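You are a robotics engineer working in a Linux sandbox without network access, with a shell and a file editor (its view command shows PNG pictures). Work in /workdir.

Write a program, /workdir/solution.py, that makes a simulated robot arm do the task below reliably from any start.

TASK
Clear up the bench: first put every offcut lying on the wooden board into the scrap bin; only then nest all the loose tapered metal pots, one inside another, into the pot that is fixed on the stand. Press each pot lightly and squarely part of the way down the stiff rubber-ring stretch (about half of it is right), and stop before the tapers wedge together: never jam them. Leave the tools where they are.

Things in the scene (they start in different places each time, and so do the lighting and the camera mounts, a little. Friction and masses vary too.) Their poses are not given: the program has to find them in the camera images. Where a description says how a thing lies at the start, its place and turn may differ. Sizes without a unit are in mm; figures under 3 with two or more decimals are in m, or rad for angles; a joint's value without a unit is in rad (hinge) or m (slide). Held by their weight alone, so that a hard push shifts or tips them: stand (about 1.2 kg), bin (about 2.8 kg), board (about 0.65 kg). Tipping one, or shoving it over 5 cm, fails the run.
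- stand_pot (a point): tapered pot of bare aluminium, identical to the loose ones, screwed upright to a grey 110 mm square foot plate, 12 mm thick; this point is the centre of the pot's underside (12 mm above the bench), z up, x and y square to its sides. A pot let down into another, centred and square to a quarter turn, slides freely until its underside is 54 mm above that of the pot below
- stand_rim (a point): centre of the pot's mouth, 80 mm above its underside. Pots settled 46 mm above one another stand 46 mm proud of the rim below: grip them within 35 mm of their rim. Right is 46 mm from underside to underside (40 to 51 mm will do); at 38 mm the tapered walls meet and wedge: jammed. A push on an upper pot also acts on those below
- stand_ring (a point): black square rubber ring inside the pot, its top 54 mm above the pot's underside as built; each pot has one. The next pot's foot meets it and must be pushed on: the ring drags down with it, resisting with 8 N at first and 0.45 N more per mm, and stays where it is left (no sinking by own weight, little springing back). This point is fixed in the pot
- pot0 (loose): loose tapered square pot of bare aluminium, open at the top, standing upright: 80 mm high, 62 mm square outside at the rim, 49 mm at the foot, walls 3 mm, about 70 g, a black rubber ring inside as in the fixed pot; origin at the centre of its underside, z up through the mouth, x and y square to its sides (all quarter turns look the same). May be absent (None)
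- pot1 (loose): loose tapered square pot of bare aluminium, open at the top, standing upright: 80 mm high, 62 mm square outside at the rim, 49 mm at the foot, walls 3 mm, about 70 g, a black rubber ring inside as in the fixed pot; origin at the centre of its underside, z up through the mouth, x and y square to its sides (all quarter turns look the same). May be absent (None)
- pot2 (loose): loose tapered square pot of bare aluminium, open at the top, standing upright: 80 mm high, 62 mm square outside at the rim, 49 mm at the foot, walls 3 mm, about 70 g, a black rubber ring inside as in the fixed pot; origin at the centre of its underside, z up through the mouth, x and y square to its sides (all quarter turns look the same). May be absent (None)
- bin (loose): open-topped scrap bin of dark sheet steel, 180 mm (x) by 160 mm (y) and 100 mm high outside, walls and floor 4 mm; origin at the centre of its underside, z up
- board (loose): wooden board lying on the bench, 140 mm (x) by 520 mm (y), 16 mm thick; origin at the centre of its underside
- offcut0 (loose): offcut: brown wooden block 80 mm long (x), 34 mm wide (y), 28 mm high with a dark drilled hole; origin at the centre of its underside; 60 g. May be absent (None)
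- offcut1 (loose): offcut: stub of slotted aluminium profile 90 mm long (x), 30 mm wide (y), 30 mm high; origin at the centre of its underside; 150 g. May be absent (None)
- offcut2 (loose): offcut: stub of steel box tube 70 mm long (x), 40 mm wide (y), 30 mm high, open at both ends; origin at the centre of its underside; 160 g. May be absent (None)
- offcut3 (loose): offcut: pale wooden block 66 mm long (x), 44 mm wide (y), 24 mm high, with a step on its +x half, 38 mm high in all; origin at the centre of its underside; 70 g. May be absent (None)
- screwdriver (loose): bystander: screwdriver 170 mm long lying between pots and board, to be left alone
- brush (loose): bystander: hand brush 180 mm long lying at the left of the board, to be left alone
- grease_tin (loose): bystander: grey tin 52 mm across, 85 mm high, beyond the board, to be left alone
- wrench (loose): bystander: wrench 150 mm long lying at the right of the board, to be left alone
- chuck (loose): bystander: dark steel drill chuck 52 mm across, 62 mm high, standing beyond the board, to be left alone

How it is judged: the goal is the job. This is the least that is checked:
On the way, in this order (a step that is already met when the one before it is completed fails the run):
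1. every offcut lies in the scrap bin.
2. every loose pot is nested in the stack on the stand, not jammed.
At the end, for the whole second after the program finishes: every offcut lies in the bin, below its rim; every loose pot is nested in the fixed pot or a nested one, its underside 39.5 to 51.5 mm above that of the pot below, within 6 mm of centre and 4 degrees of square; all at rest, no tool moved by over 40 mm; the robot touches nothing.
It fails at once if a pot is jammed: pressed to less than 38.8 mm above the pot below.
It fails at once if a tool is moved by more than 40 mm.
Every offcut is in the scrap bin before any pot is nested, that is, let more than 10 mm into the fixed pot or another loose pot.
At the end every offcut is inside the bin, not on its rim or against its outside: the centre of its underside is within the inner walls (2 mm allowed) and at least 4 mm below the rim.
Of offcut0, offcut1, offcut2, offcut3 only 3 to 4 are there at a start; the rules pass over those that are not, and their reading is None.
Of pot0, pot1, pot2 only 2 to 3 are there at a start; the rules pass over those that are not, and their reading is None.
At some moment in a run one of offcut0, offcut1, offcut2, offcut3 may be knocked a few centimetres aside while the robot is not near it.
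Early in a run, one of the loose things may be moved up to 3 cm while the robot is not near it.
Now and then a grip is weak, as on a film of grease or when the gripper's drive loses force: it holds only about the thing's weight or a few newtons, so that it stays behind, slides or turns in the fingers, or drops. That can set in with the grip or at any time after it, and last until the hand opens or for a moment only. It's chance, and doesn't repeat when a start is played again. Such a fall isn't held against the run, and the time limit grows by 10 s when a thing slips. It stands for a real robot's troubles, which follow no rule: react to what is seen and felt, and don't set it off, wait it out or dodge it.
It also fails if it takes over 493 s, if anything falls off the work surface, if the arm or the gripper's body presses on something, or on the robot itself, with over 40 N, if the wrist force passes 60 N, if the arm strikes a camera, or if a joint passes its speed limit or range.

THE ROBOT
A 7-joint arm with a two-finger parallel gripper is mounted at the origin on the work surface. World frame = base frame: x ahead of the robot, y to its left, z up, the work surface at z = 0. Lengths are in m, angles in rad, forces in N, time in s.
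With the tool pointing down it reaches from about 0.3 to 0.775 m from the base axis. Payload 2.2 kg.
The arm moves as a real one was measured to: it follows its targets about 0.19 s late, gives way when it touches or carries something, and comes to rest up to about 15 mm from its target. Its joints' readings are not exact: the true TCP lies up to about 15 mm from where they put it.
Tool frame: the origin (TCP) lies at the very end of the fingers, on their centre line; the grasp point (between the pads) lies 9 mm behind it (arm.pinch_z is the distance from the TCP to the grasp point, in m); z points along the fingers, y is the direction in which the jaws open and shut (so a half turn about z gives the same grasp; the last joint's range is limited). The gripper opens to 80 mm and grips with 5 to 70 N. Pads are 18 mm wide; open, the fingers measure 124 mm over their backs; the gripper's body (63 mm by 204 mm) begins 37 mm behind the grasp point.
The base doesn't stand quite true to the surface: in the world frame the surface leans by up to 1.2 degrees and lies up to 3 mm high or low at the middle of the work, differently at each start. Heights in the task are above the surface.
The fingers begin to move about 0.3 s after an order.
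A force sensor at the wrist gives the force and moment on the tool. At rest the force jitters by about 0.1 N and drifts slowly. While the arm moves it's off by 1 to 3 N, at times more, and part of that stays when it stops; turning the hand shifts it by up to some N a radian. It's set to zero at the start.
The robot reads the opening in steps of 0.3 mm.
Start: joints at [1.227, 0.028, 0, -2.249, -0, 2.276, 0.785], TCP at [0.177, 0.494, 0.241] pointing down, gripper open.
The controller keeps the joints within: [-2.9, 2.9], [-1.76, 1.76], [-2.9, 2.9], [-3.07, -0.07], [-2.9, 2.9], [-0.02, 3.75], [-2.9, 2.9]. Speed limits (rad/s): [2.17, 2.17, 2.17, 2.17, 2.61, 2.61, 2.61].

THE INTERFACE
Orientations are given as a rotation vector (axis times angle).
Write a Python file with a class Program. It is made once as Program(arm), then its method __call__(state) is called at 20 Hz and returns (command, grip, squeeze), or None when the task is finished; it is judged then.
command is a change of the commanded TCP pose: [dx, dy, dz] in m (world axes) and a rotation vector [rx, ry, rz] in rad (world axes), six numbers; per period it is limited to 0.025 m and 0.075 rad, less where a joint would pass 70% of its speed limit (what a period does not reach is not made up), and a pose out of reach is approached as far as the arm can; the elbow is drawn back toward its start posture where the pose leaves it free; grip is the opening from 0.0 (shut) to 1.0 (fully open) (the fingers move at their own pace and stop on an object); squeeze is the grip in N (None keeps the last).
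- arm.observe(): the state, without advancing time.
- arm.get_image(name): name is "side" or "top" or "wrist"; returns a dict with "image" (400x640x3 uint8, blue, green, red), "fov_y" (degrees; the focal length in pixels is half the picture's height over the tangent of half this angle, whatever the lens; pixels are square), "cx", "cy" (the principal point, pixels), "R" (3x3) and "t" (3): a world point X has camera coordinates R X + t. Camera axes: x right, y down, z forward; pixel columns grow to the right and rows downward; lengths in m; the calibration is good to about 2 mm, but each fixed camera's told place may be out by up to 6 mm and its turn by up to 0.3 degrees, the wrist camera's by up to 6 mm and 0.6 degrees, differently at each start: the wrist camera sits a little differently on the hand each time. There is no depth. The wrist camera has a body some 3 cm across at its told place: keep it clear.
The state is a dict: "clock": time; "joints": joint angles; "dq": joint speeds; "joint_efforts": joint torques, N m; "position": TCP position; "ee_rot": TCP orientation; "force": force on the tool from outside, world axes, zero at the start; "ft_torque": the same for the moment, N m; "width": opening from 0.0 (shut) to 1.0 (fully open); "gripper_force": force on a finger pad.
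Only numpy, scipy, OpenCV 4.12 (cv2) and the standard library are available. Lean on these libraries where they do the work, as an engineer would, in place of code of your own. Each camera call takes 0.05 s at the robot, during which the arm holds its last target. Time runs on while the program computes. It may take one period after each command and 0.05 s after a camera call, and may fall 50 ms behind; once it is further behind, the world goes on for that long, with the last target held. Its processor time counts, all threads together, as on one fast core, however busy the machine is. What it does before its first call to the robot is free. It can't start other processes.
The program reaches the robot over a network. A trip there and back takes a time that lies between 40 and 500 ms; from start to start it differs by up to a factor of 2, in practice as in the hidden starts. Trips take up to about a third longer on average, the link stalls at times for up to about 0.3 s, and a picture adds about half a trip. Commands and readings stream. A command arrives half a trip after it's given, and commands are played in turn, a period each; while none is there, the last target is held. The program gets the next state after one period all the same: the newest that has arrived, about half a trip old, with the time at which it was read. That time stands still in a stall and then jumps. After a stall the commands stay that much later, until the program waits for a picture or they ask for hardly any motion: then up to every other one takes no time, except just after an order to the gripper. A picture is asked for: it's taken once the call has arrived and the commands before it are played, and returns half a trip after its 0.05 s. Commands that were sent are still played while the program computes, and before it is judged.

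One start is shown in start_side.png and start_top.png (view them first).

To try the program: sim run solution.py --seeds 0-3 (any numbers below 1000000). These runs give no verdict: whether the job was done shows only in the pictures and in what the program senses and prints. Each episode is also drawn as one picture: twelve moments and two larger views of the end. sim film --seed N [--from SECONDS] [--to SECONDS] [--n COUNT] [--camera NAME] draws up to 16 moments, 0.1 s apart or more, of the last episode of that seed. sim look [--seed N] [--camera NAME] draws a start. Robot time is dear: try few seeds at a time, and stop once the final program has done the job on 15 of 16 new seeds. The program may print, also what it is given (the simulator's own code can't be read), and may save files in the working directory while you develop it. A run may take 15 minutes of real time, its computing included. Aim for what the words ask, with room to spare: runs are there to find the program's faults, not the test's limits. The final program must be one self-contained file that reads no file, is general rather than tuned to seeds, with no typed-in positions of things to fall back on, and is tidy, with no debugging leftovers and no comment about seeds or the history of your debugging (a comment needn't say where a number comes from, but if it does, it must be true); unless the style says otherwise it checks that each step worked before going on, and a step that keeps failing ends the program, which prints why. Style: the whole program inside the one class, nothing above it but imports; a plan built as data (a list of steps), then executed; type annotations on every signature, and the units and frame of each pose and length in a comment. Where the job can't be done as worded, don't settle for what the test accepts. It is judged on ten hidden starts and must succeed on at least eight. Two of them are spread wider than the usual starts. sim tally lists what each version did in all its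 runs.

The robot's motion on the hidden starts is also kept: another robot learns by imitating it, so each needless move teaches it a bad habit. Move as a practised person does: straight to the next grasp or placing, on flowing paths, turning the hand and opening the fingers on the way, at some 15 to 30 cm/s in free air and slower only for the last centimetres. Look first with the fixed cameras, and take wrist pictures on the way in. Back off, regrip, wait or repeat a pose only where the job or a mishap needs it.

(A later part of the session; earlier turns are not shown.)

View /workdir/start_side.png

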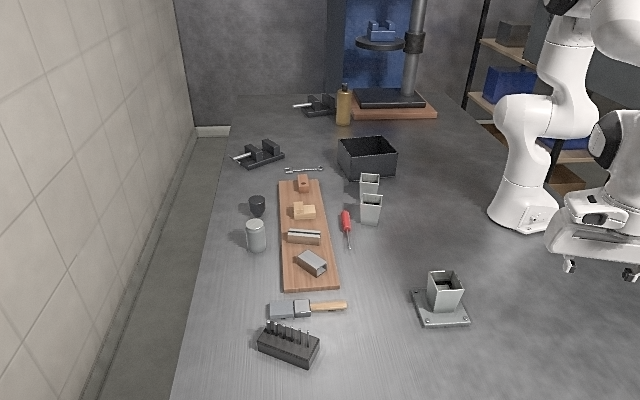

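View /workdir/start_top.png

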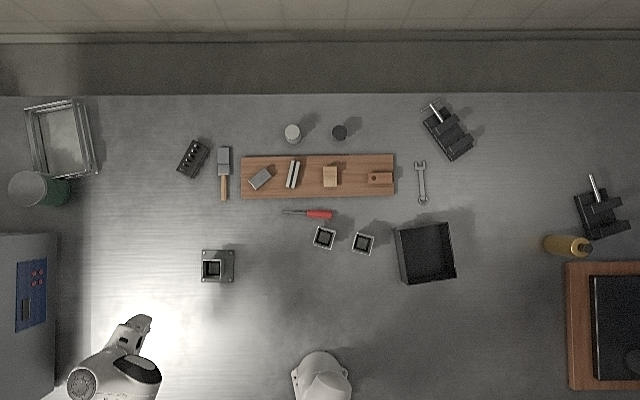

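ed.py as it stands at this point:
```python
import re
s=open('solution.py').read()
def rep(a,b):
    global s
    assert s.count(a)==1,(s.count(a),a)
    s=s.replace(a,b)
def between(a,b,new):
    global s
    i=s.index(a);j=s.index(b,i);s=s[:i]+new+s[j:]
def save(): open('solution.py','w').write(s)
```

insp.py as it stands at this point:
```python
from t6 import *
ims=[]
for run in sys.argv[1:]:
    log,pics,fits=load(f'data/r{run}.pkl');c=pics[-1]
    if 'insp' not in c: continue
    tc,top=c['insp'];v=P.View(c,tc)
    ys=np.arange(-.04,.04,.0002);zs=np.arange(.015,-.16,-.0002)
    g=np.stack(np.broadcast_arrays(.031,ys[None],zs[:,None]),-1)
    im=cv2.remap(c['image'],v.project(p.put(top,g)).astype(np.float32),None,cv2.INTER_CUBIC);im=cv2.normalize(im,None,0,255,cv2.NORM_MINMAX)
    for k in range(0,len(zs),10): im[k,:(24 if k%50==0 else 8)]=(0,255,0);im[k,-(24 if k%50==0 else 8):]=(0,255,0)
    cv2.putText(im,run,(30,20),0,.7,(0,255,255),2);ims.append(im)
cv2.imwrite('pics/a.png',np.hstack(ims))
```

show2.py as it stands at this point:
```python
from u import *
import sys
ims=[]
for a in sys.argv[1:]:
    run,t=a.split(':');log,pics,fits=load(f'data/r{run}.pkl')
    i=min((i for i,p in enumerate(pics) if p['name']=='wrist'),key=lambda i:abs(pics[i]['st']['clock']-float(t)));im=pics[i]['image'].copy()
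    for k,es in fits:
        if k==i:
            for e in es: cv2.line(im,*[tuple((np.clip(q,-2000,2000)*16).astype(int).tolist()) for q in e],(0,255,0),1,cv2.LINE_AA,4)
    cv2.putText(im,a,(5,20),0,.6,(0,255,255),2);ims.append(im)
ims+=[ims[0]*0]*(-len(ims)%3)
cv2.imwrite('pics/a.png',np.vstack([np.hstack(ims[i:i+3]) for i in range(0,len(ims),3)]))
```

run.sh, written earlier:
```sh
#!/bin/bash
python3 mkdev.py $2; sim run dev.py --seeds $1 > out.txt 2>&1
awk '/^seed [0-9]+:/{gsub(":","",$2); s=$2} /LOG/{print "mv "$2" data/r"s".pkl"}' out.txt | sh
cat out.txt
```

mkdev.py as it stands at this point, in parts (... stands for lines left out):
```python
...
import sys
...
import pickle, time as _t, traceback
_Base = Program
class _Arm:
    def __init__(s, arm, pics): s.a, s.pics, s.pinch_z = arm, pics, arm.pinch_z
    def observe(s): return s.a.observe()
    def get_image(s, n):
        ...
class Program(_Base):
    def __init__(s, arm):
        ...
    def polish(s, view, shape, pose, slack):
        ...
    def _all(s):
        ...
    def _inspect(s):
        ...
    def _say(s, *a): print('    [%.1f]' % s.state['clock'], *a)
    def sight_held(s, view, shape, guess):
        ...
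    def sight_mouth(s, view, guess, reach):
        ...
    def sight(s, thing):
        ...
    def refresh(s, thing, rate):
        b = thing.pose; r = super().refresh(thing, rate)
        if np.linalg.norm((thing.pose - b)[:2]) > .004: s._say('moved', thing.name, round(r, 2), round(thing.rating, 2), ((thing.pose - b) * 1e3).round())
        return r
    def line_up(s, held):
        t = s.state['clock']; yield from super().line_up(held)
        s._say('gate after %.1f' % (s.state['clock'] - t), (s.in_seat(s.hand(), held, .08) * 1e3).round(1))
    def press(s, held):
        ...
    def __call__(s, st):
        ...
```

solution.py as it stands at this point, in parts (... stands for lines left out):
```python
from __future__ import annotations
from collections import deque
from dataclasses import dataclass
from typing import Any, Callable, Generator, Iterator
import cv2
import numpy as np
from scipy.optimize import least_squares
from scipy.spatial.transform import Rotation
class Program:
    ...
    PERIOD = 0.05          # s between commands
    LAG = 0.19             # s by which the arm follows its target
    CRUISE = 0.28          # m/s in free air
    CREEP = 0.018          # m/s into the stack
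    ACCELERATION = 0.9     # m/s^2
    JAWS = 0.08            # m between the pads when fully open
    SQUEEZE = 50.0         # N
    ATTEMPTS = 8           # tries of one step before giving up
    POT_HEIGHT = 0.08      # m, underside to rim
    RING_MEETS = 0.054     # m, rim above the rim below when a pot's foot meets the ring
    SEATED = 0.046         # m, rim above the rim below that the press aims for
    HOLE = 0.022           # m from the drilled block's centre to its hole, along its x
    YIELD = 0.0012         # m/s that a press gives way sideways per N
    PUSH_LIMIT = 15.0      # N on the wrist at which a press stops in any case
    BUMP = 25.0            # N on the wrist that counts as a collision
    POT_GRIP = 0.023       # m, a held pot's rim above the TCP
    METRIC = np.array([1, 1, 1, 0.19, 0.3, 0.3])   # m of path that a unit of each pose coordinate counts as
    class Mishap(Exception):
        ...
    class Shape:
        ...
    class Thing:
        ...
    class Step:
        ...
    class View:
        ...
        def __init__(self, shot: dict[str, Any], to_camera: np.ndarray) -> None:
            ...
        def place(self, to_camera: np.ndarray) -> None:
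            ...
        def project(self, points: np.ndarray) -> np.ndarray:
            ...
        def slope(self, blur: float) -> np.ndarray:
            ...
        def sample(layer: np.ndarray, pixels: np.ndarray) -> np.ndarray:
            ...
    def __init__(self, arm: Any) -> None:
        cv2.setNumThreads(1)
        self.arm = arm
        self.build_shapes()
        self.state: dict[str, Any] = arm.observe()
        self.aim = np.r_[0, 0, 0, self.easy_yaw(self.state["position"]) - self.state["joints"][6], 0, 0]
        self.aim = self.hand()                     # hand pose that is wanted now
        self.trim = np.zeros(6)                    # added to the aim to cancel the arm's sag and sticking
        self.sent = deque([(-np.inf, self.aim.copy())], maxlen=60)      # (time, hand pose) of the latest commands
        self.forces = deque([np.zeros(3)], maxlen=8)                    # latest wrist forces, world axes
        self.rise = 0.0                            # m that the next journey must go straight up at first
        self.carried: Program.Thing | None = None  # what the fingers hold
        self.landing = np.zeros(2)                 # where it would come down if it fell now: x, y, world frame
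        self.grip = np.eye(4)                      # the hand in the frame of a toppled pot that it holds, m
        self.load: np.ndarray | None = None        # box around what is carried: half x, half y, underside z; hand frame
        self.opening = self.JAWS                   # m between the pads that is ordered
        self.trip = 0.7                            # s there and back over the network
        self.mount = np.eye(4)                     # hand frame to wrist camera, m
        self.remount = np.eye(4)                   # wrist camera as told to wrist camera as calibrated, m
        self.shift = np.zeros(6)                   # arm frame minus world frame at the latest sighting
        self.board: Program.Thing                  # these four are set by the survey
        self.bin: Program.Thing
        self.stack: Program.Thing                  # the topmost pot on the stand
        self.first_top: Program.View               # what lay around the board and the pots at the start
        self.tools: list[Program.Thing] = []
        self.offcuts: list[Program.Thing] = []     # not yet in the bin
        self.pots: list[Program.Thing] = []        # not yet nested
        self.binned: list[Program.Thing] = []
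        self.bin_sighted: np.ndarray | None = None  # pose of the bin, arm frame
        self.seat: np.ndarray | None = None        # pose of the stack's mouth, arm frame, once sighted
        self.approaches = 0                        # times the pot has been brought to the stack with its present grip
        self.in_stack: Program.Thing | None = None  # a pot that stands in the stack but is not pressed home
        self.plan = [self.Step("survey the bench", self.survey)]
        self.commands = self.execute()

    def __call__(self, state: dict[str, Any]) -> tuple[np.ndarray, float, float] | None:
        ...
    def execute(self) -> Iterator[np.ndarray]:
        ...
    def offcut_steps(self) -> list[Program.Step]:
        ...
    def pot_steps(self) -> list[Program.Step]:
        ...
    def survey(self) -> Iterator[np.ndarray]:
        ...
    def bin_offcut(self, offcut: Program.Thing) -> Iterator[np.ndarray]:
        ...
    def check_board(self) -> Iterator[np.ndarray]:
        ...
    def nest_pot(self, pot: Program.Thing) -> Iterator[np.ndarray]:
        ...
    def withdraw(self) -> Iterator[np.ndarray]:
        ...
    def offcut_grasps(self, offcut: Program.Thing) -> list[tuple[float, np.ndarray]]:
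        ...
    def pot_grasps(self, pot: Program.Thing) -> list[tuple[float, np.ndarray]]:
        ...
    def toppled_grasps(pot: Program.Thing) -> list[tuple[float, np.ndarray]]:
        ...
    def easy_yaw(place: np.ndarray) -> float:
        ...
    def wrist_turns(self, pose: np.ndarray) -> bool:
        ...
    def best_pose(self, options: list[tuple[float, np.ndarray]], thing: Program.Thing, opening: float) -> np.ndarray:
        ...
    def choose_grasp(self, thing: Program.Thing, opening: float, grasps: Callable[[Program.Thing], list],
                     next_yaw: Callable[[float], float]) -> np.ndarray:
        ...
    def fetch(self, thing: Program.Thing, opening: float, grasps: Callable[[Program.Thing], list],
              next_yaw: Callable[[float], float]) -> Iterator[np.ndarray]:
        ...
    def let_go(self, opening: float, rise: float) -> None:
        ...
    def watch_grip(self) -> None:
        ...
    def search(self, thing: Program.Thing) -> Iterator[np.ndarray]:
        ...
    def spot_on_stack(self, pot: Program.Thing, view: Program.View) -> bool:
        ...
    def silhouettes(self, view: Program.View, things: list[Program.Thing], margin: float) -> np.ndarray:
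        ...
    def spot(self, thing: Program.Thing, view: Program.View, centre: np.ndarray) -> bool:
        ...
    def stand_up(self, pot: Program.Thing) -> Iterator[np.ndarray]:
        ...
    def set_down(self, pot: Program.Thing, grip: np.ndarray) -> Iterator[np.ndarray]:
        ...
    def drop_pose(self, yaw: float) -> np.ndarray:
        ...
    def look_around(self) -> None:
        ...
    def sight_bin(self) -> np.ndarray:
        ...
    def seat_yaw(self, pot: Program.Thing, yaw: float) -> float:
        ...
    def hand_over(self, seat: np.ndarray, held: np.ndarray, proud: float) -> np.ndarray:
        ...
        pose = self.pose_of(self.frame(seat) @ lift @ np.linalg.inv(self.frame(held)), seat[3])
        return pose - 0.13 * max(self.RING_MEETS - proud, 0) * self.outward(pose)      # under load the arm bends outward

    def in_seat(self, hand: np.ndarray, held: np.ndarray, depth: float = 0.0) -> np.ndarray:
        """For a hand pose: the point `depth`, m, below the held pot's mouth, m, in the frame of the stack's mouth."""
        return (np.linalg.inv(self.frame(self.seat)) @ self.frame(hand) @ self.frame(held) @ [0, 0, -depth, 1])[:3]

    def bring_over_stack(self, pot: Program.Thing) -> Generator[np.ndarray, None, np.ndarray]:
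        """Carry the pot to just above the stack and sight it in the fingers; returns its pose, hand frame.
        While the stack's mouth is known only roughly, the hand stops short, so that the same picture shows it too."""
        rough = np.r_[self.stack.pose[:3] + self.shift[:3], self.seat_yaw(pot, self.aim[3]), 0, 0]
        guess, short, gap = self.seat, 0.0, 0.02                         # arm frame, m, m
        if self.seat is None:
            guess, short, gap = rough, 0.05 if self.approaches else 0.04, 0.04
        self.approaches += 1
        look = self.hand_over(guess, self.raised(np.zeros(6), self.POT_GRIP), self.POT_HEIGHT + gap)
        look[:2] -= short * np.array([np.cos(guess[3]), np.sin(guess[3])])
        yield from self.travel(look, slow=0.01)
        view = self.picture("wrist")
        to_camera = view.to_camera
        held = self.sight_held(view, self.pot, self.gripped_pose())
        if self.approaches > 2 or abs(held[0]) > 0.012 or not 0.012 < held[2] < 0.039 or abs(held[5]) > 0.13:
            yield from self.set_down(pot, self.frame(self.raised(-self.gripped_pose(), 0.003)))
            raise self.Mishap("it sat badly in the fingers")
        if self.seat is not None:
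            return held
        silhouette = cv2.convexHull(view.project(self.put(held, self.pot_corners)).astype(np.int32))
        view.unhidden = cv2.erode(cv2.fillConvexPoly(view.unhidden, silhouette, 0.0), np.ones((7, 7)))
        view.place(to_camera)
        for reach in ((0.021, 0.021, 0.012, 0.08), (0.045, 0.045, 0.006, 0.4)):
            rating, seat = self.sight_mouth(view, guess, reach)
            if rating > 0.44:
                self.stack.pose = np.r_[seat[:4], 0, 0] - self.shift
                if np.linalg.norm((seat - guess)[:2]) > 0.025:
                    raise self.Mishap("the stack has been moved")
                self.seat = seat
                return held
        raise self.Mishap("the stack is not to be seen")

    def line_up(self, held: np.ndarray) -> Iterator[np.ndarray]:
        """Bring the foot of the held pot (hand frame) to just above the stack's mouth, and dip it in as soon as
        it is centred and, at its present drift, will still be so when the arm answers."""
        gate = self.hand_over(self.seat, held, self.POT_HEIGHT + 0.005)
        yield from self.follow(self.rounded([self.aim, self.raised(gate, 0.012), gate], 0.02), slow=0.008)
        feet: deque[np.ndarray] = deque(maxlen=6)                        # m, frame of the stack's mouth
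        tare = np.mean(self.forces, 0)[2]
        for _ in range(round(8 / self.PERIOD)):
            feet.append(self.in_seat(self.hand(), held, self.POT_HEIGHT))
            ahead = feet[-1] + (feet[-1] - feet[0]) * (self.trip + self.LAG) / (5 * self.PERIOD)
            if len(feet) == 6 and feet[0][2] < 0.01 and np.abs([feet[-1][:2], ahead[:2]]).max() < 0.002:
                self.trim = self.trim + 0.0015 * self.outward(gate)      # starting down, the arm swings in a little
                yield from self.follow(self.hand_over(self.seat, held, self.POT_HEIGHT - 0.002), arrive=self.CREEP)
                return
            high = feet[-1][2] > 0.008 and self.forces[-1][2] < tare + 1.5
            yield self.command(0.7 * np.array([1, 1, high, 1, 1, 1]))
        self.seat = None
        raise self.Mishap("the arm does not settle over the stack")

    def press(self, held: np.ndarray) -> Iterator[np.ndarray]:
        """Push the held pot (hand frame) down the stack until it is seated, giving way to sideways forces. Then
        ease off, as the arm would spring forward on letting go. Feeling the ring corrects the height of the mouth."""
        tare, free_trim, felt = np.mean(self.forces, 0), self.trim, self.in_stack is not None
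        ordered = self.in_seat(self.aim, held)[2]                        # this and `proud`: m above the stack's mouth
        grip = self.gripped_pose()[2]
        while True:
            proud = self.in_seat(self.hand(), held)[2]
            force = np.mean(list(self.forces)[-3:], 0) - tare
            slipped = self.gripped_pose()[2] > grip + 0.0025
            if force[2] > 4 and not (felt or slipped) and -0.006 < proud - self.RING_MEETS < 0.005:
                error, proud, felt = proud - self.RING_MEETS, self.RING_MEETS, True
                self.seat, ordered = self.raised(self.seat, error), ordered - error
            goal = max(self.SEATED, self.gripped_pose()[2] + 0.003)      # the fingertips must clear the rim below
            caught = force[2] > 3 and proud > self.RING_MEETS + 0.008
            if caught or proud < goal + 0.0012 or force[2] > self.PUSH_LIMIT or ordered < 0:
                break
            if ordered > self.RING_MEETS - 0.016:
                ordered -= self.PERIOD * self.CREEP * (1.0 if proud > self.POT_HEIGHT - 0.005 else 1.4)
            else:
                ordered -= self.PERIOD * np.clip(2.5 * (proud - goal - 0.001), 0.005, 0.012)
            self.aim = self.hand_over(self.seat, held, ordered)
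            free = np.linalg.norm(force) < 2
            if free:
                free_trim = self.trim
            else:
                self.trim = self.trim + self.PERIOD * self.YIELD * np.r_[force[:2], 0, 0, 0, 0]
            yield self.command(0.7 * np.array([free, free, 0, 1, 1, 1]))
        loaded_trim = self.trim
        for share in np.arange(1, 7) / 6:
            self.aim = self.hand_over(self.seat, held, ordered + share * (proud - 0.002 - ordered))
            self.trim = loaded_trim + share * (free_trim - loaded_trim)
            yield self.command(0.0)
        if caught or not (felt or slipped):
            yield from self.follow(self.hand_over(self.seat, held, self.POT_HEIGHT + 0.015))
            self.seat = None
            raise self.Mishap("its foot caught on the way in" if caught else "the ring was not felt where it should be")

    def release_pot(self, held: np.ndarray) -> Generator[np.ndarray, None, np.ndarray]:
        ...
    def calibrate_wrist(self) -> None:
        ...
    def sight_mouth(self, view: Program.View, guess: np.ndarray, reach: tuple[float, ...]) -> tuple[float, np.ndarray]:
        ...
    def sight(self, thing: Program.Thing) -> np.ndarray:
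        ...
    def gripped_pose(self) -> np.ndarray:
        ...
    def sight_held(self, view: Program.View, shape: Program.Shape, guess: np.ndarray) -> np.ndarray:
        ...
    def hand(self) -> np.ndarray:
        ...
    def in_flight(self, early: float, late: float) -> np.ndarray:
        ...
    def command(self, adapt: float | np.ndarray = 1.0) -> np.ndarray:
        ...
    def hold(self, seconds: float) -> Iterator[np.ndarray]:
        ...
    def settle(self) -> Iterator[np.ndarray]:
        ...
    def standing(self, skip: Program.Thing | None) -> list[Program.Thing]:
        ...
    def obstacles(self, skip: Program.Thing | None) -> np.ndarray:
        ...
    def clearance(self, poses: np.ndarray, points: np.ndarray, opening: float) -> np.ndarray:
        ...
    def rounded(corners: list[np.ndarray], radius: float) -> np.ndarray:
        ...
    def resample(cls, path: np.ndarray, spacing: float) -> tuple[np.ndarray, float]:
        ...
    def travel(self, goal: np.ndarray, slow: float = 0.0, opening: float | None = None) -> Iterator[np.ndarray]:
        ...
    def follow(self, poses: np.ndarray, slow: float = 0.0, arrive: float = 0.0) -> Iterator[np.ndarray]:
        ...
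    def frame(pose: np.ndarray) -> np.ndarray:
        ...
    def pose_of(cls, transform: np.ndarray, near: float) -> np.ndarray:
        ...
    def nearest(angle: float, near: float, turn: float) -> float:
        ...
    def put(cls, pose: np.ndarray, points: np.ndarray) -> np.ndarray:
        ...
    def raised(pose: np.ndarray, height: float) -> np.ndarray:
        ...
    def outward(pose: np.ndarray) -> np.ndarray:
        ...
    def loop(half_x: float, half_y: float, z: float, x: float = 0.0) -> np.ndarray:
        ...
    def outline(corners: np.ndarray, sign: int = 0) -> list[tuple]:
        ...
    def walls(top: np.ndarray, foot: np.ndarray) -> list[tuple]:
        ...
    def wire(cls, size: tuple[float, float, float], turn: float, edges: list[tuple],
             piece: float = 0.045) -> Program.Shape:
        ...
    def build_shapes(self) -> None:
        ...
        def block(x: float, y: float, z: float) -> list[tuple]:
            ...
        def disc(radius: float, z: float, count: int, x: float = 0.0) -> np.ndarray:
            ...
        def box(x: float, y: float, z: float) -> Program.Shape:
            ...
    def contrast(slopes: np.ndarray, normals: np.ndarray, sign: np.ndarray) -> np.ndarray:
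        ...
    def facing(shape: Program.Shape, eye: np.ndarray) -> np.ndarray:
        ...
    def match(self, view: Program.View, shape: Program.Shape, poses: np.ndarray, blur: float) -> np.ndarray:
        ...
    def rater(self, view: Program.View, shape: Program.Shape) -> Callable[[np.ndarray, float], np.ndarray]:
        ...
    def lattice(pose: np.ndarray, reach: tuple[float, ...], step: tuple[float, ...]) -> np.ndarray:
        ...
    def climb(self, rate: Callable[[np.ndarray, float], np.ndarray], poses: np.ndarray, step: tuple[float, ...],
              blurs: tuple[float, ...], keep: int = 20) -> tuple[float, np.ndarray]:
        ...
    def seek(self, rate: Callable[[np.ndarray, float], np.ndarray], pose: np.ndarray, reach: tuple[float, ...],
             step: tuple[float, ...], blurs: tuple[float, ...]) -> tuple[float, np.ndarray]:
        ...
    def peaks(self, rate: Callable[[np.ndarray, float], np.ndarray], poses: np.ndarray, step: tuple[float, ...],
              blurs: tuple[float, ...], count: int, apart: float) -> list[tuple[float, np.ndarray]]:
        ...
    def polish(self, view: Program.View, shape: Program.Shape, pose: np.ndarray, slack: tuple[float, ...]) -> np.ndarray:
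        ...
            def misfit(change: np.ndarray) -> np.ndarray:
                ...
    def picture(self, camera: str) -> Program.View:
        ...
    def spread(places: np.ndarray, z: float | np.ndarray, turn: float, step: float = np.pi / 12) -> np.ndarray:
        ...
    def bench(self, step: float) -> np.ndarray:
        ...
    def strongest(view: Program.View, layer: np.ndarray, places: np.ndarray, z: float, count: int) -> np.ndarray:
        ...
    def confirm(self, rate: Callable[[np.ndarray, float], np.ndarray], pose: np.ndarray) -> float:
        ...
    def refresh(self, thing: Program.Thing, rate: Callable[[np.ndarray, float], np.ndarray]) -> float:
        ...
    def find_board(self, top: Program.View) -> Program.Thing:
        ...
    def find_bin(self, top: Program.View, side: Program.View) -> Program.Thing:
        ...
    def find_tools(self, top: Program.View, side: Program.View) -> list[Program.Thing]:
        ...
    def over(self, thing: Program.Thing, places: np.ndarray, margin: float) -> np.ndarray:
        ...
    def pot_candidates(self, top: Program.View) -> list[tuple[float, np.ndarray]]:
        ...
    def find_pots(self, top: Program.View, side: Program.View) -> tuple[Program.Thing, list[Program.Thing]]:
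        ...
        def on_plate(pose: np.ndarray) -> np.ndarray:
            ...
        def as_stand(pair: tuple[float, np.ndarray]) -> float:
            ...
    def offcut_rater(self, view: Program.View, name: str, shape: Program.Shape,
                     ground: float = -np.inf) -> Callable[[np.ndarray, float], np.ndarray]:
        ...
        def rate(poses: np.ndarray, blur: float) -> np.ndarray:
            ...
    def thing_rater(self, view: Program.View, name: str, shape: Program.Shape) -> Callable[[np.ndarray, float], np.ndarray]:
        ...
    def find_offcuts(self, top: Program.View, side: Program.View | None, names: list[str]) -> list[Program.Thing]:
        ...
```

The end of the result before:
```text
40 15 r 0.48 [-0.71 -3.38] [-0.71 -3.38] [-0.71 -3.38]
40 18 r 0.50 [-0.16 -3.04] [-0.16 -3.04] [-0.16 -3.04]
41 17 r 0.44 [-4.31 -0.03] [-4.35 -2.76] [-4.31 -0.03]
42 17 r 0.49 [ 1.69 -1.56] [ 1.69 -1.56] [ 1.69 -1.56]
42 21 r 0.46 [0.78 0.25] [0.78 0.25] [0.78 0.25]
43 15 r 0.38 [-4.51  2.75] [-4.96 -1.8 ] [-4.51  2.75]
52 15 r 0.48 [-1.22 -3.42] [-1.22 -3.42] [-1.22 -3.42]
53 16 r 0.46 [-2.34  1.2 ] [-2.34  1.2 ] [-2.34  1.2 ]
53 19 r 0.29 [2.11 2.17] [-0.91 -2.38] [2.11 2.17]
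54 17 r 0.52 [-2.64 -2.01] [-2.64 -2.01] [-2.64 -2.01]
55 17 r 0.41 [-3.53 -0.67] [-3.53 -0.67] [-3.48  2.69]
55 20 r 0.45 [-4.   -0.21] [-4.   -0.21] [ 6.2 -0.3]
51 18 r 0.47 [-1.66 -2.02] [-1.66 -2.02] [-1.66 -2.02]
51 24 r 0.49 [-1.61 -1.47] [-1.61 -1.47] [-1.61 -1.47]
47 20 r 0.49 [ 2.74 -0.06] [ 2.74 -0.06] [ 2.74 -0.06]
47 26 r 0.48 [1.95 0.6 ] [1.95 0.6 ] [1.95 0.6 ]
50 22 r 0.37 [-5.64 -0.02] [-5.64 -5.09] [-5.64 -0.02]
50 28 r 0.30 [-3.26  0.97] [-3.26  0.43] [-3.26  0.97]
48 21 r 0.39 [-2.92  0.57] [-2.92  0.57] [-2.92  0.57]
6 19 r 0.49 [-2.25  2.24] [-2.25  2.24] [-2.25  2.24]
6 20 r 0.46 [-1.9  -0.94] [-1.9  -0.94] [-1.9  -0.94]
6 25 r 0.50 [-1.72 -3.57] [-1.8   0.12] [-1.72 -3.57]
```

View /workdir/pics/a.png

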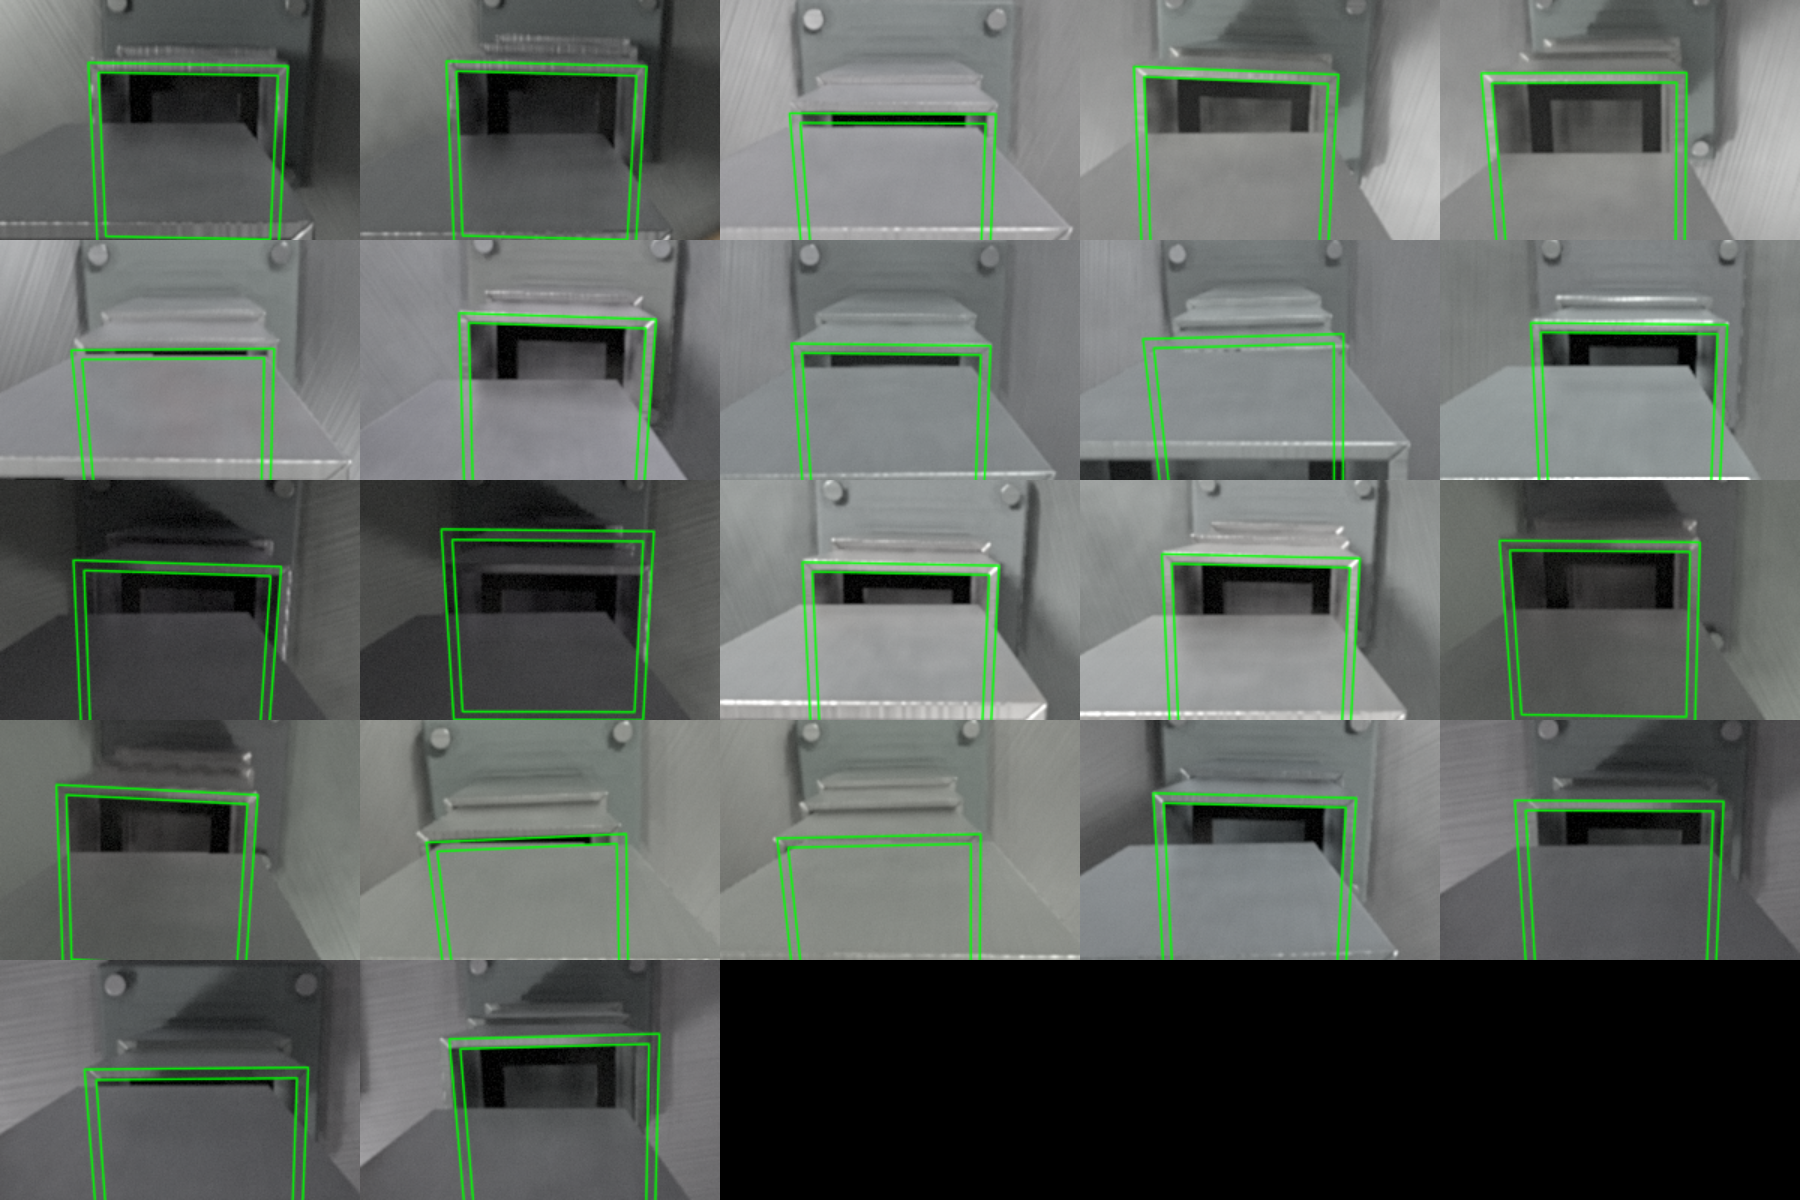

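```bash
cd /workdir && python3 - <<'E'
from ed import *
between('    def bring_over_stack(','    def line_up(','''    def bring_over_stack(self, pot: Program.Thing) -> Generator[np.ndarray, None, np.ndarray]:
        """Carry the pot to just short of the stack, where one picture shows both; the less surely the stack's mouth is
        known, the more of it must show. Notes the mouth's pose and returns the pot's, hand frame."""
        self.seat_refined = self.seat is not None
        guess, short, gap = self.seat, 0.02, 0.018                       # arm frame, m, m
        if self.seat is None:
            guess = np.r_[self.stack.pose[:3] + self.shift[:3], self.seat_yaw(pot, self.aim[3]), 0, 0]
            short, gap = 0.048 if self.approaches else 0.036, 0.03
        self.approaches += 1
        look = self.hand_over(guess, self.raised(np.zeros(6), self.POT_GRIP), self.POT_HEIGHT + gap)
        look[:2] -= short * np.array([np.cos(guess[3]), np.sin(guess[3])])
        yield from self.travel(look, slow=0.012)
        view = self.picture("wrist")
        to_camera = view.to_camera
        held = self.sight_held(view, self.pot, self.gripped_pose())
        if self.approaches > 2 or abs(held[0]) > 0.012 or not 0.012 < held[2] < 0.039 or abs(held[5]) > 0.13:
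            yield from self.set_down(pot, self.frame(self.raised(-self.gripped_pose(), 0.003)))
            raise self.Mishap("it sat badly in the fingers")
        silhouette = cv2.convexHull(view.project(self.put(held, self.pot_corners)).astype(np.int32))
        view.unhidden = cv2.erode(cv2.fillConvexPoly(view.unhidden, silhouette, 0.0), np.ones((7, 7)))
        view.place(to_camera)
        self.seat = self.find_seat(view, guess) if self.seat is None else self.refine_seat(view)
        return held

    def find_seat(self, view: Program.View, guess: np.ndarray) -> np.ndarray:
        """Pose of the stack's mouth from a wrist picture, close to a guess or else farther off; arm frame."""
        for reach in ((0.021, 0.021, 0.012, 0.08), (0.045, 0.045, 0.006, 0.4)):
            rating, seat = self.sight_mouth(view, guess, reach)
            if rating > 0.46:
                self.stack.pose = np.r_[seat[:4], 0, 0] - self.shift
                if np.linalg.norm((seat - guess)[:2]) > 0.025:
                    raise self.Mishap("the stack has been moved")
                return seat
        raise self.Mishap("the stack is not to be seen")

    def refine_seat(self, view: Program.View) -> np.ndarray:
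        """Pose of the stack's mouth, arm frame, drawn sideways toward where a wrist picture shows its front part."""
        rate = self.rater(view, self.mouth_and_ring)
        rating, pose = self.seek(rate, self.seat, (0.004, 0.004), (0.001, 0.001), (1.5, 1.0, 0.7))
        pose = self.polish(view, self.mouth_and_ring, pose, (0.003, 0.003, 0.0003, 0.01, 0.001, 0.001))
        return self.seat + 0.8 * (rating > 0.42) * np.r_[(pose - self.seat)[:2], 0, 0, 0, 0]

''')
rep('''        self.approaches = 0                        #''','''        self.seat_refined = False                  # whether that was only refined at the latest approach, not found anew
        self.approaches = 0                        #''')
rep('''            self.seat = None
            raise self.Mishap("its foot''','''            self.seat = self.seat if caught and not self.seat_refined else None       # next, the other kind of look
            raise self.Mishap("its foot''')
rep('''            high = feet[-1][2] > 0.008 and self.forces[-1][2] < tare + 1.5
            yield self.command(0.7 * np.array([1, 1, high, 1, 1, 1]))''','''            low, high = feet[-1][2] < 0.003, feet[-1][2] > 0.008 and self.forces[-1][2] < tare + 1.5
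            yield self.command(0.7 * np.array([1, 1, low or high, 1, 1, 1]))''')
rep("proud < goal + 0.0012 or","proud < goal + 0.0055 * (self.trip - 0.2) or")
save()
s=open('mkdev.py').read()
s=s.replace("    def line_up(","""    def refine_seat(s, view):
        o = super().refine_seat(view); s._say('refine', (np.linalg.inv(s.frame(s.seat)) @ s.frame(o))[:2, 3] * 1e3, 'r %.2f' % s.match(view, s.mouth_and_ring, (s.seat + (o - s.seat) / .8)[None], .7)[0], 'trip %.2f' % s.trip); return o
    def line_up(""")
open('mkdev.py','w').write(s)
E
./run.sh 53,56-58 > o2.txt; grep -v -e "done: bin" -e "] held" o2.txt; export OMP_NUM_THREADS=1; python3 gauge.py 53 56 57 58; python3 insp.py 53 56 57 58; cp pics/a.png pics/b.png; python3 show2.py $(awk '/^seed/{gsub(":","",$2);s=$2} /refine/{gsub(/[][]/,"",$1);print s":"$1}' o2.txt)
```

View /workdir/pics/a.png

View /workdir/pics/b.png

```text
seed 53: ran (95.76 s, 1.77 s of it while the program computed)
  peaks (forces smoothed over 0.04 s; joint_speed as a share of its limit): {'wrist_N': 14.04, 'joint_speed': 0.55}
    Found 3 loose pots and the profile, drilled block, tube.
      2.4 s  done: survey the bench
        [6.1] sight profile [  8.8  -4.4   3.9   4.4 -45.3  -6.7]
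        [14.5] sight drilled block [ -2.4  -0.2   0.6  -2.5 -26.1   0.7]
        [22.3] sight tube [ -1.4  -0.4   3.8  14.8 -31.5   1.4]
     27.9 s  done: check that the board is clear
        [31.1] mouth 0.63 [  0.5   4.9   0.3 -92.6 -26.4  15.5]
        [35.6] mouth 0.65 [-7.9 -0.6  3.8 25.7 -2.8 -0.7]
        [38.7] gate after 3.2 [ 0.4 -1.1  4.1]
        [40.2] press 1.9s entry [ 0.4 -1.1] ring +0.0 end [ 0.8  0.6 80.1] F rad,tan,z [-0.9  0.1  5.2] peak [-1.5  0.1  7.7]
     40.2 s  nest pot 2: its foot caught on the way in
        [42.4] refine [ 0.325 -0.329] r 0.65 trip 0.47
        [44.1] gate after 1.7 [0.  0.4 7.2]
        [48.1] press 4.4s entry [-0.2 -0.6] ring +0.2 end [ 0.4 -3.2 48.1] F rad,tan,z [-0.8  1.  13.4] peak [-0.3  0.9 14.1]
    pot 2 stands 45.4 mm above the pot below.
     48.9 s  done: nest pot 2
        [52.0] mouth 0.54 [  3.1  -1.8  -0.7 103.8 -12.1  14.4]
        [56.8] refine [-2.372  1.663] r 0.46 trip 0.47
        [59.1] gate after 2.3 [-1.3 -0.4  3. ]
        [63.2] press 4.4s entry [-0.3  0.2] ring +0.2 end [ 1.4  0.5 47.7] F rad,tan,z [-0.9  0.  11.7] peak [-0.8 -0.  12.2]
    pot 3 stands 45.5 mm above the pot below.
     64.0 s  done: nest pot 3
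        [67.7] mouth 0.64 [ 1.1  2.7 -1.1 21.7 -3.7 -7.1]
        [72.9] refine [-1.423 -0.245] r 0.43 trip 0.47
        [76.4] gate after 3.5 [-1.1  0.   4.6]
        [78.2] press 2.1s entry [4.2 3.1] ring +nan end [ 3.7  2.7 77.4] F rad,tan,z [-1.  -0.   5.6] peak [-1.8 -0.4  8.8]
     78.2 s  nest pot 1: its foot caught on the way in
        [80.5] mouth 0.60 [-1.9 -5.  -0.6 -8.3 -2.  -0.9]
        [83.4] gate after 3.0 [-0.3 -0.1  4. ]
        [87.4] press 4.4s entry [0.7 0.1] ring +1.4 end [ 1.6  0.1 49. ] F rad,tan,z [-0.9 -0.4 11.3] peak [-0.5 -0.3 11.7]
    pot 1 stands 45.4 mm above the pot below.
     88.2 s  done: nest pot 1
     89.1 s  done: withdraw
    END 89.1
seed 56: ran (63.35 s, 1.47 s of it while the program computed)
  peaks (forces smoothed over 0.04 s; joint_speed as a share of its limit): {'wrist_N': 13.53, 'joint_speed': 0.44}
    Found 2 loose pots and the drilled block, profile, stepped block.
      1.8 s  done: survey the bench
        [4.6] sight drilled block [3.4 1.4 3.3 9.2 1.9 8.7]
        [12.6] sight profile [ -1.5  -7.8  -3.4  41.4 -63.5  -3.8]
        [20.8] sight stepped block [ -1.9   0.3   7.1   4.8 -19.5   3.5]
        [26.7] moved pot 2 0.62 0.61 [ -2. -23.   0.  25.   0.   0.]
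     26.7 s  done: check that the board is clear
        [30.2] mouth 0.58 [ -0.9   4.2   0.6 -56.9 -18.1  -8.8]
        [33.8] mouth 0.58 [ -4.4  -2.4   2.  -48.6  -1.3   1.7]
        [36.7] gate after 2.9 [-0.1  1.1  6. ]
        [41.8] press 5.4s entry [0.3 0.6] ring +1.5 end [ 1.6  0.4 48.2] F rad,tan,z [-0.3  0.5 13.7] peak [-0.2  0.4 14.3]
    pot 2 stands 46.2 mm above the pot below.
     42.4 s  done: nest pot 2
        [45.7] mouth 0.53 [  3.3   4.6  -4.5 -11.8  -7.  -25.9]
        [50.5] refine [-1.669 -0.722] r 0.50 trip 0.32
        [52.2] gate after 1.7 [ 0.2 -0.1  4.3]
        [56.1] press 4.2s entry [1.2 2.4] ring +0.9 end [ 1.2 -0.1 47.5] F rad,tan,z [-1.2  0.3 11.5] peak [-1.2  0.2 11.8]
    pot 1 stands 46.1 mm above the pot below.
     56.6 s  done: nest pot 1
     57.4 s  done: withdraw
    END 57.4
seed 57: ran (73.13 s, 1.62 s of it while the program computed)
  peaks (forces smoothed over 0.04 s; joint_speed as a share of its limit): {'wrist_N': 18.05, 'joint_speed': 0.5}
    Found 2 loose pots and the profile, tube, drilled block, stepped block.
      2.4 s  done: survey the bench
        [5.8] sight profile [  3.3 -11.1   5.3  -1.3 -35.6   3. ]
        [15.9] sight stepped block [ -0.2   0.4   0.1  24.2 -27.7  -7.6]
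        [24.3] sight drilled block [-1.4 -1.7 -0.7 18.3 -0.6 -2.1]
        [32.1] sight tube [ -1.6   1.    2.2  33.5  -3.6 -25.3]
     37.6 s  done: check that the board is clear
        [40.9] mouth 0.58 [  3.5   5.1  -4.2  20.9   1.2 -21.3]
        [44.8] mouth 0.62 [ -0.5   2.8  -0.4 -14.7  -4.7  -1.9]
        [47.7] gate after 2.9 [0.1 1.7 6.7]
        [51.5] press 4.2s entry [-0.1  0. ] ring +1.4 end [ 2.7 -1.1 48.9] F rad,tan,z [-2.6  1.1 13.8] peak [-2.3  0.9 14.4]
    pot 2 stands 46.2 mm above the pot below.
     52.3 s  done: nest pot 2
        [54.9] mouth 0.64 [-2.4 -0.1 -0.6 17.5 -5.  -2.9]
        [59.1] refine [-2.875 -0.337] r 0.54 trip 0.46
        [61.7] gate after 2.6 [-1.3  1.   6.1]
        [65.3] press 4.0s entry [ 0.1 -1.5] ring +0.6 end [ 2.  -0.9 48.2] F rad,tan,z [-1.5  0.7 10.7] peak [-1.3  0.6 11.8]
    pot 1 stands 45.8 mm above the pot below.
     66.2 s  done: nest pot 1
     67.0 s  done: withdraw
    END 67.0
seed 58: ran (88.25 s, 1.85 s of it while the program computed)
  peaks (forces smoothed over 0.04 s; joint_speed as a share of its limit): {'wrist_N': 13.98, 'joint_speed': 0.48}
    Found 3 loose pots and the profile, stepped block, tube, drilled block.
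      2.0 s  done: survey the bench
        [5.2] sight profile [  4.3  -6.9   1.4 -17.8 -94.6  13.4]
        [15.0] sight drilled block [ -0.5   2.9  -0.6 -69.5  -5.6 -13.5]
        [23.4] sight stepped block [ -2.   -4.3   0.    7.4 -11.5   5.9]
        [31.6] sight tube [ -2.3  -1.7  -1.5  -8.7 -45.5   8.1]
        [36.6] moved pot 1 0.69 0.67 [20. 15.  0. 50.  0.  0.]
     36.6 s  done: check that the board is clear
        [39.7] mouth 0.62 [ 4.2 11.6  6.1 50.7  9.7 12.5]
        [43.3] mouth 0.66 [  4.4   2.5   3.8 -12.2  -1.5  -0.9]
        [45.6] gate after 2.3 [-1.7 -1.   5.1]
        [50.1] press 4.9s entry [-1.  -2.7] ring +0.8 end [ 1.9  1.  47.7] F rad,tan,z [ 0.4  0.3 13. ] peak [ 0.3  0.3 13.7]
    pot 2 stands 46.1 mm above the pot below.
     50.8 s  done: nest pot 2
        [53.6] mouth 0.54 [ -0.7  -0.1  -2.7 107.   -1.6   1.5]
        [57.9] refine [-1.326 -2.955] r 0.50 trip 0.35
        [60.1] gate after 2.2 [-0.7 -1.6  4.4]
        [63.9] press 4.2s entry [-2.4 -1.4] ring +0.4 end [ 0.9  0.2 47.3] F rad,tan,z [-2.2  0.4 12.8] peak [-1.4  0.3 13. ]
    pot 3 stands 46.5 mm above the pot below.
     64.5 s  done: nest pot 3
        [68.2] mouth 0.56 [ -6.3  -4.6  -2.4 -15.2   1.3  20.2]
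        [73.3] refine [-1.709 -3.138] r 0.54 trip 0.35
        [76.6] gate after 3.4 [-1.8 -1.5  6. ]
        [80.7] press 4.4s entry [ 1. -3.] ring +0.1 end [ 1.2  0.8 47. ] F rad,tan,z [-1.3  0.7 12.9] peak [-0.8  0.4 12.9]
    pot 1 stands 46.2 mm above the pot below.
     81.3 s  done: nest pot 1
     82.2 s  done: withdraw
    END 82.2
4 run
53 top->down [48.  45.  43.6]
56 top->down [46.8 45.4]
57 top->down [48.6 46.6] [48.2 46.2]
58 top->down [50.4 46.6 44.6]
```

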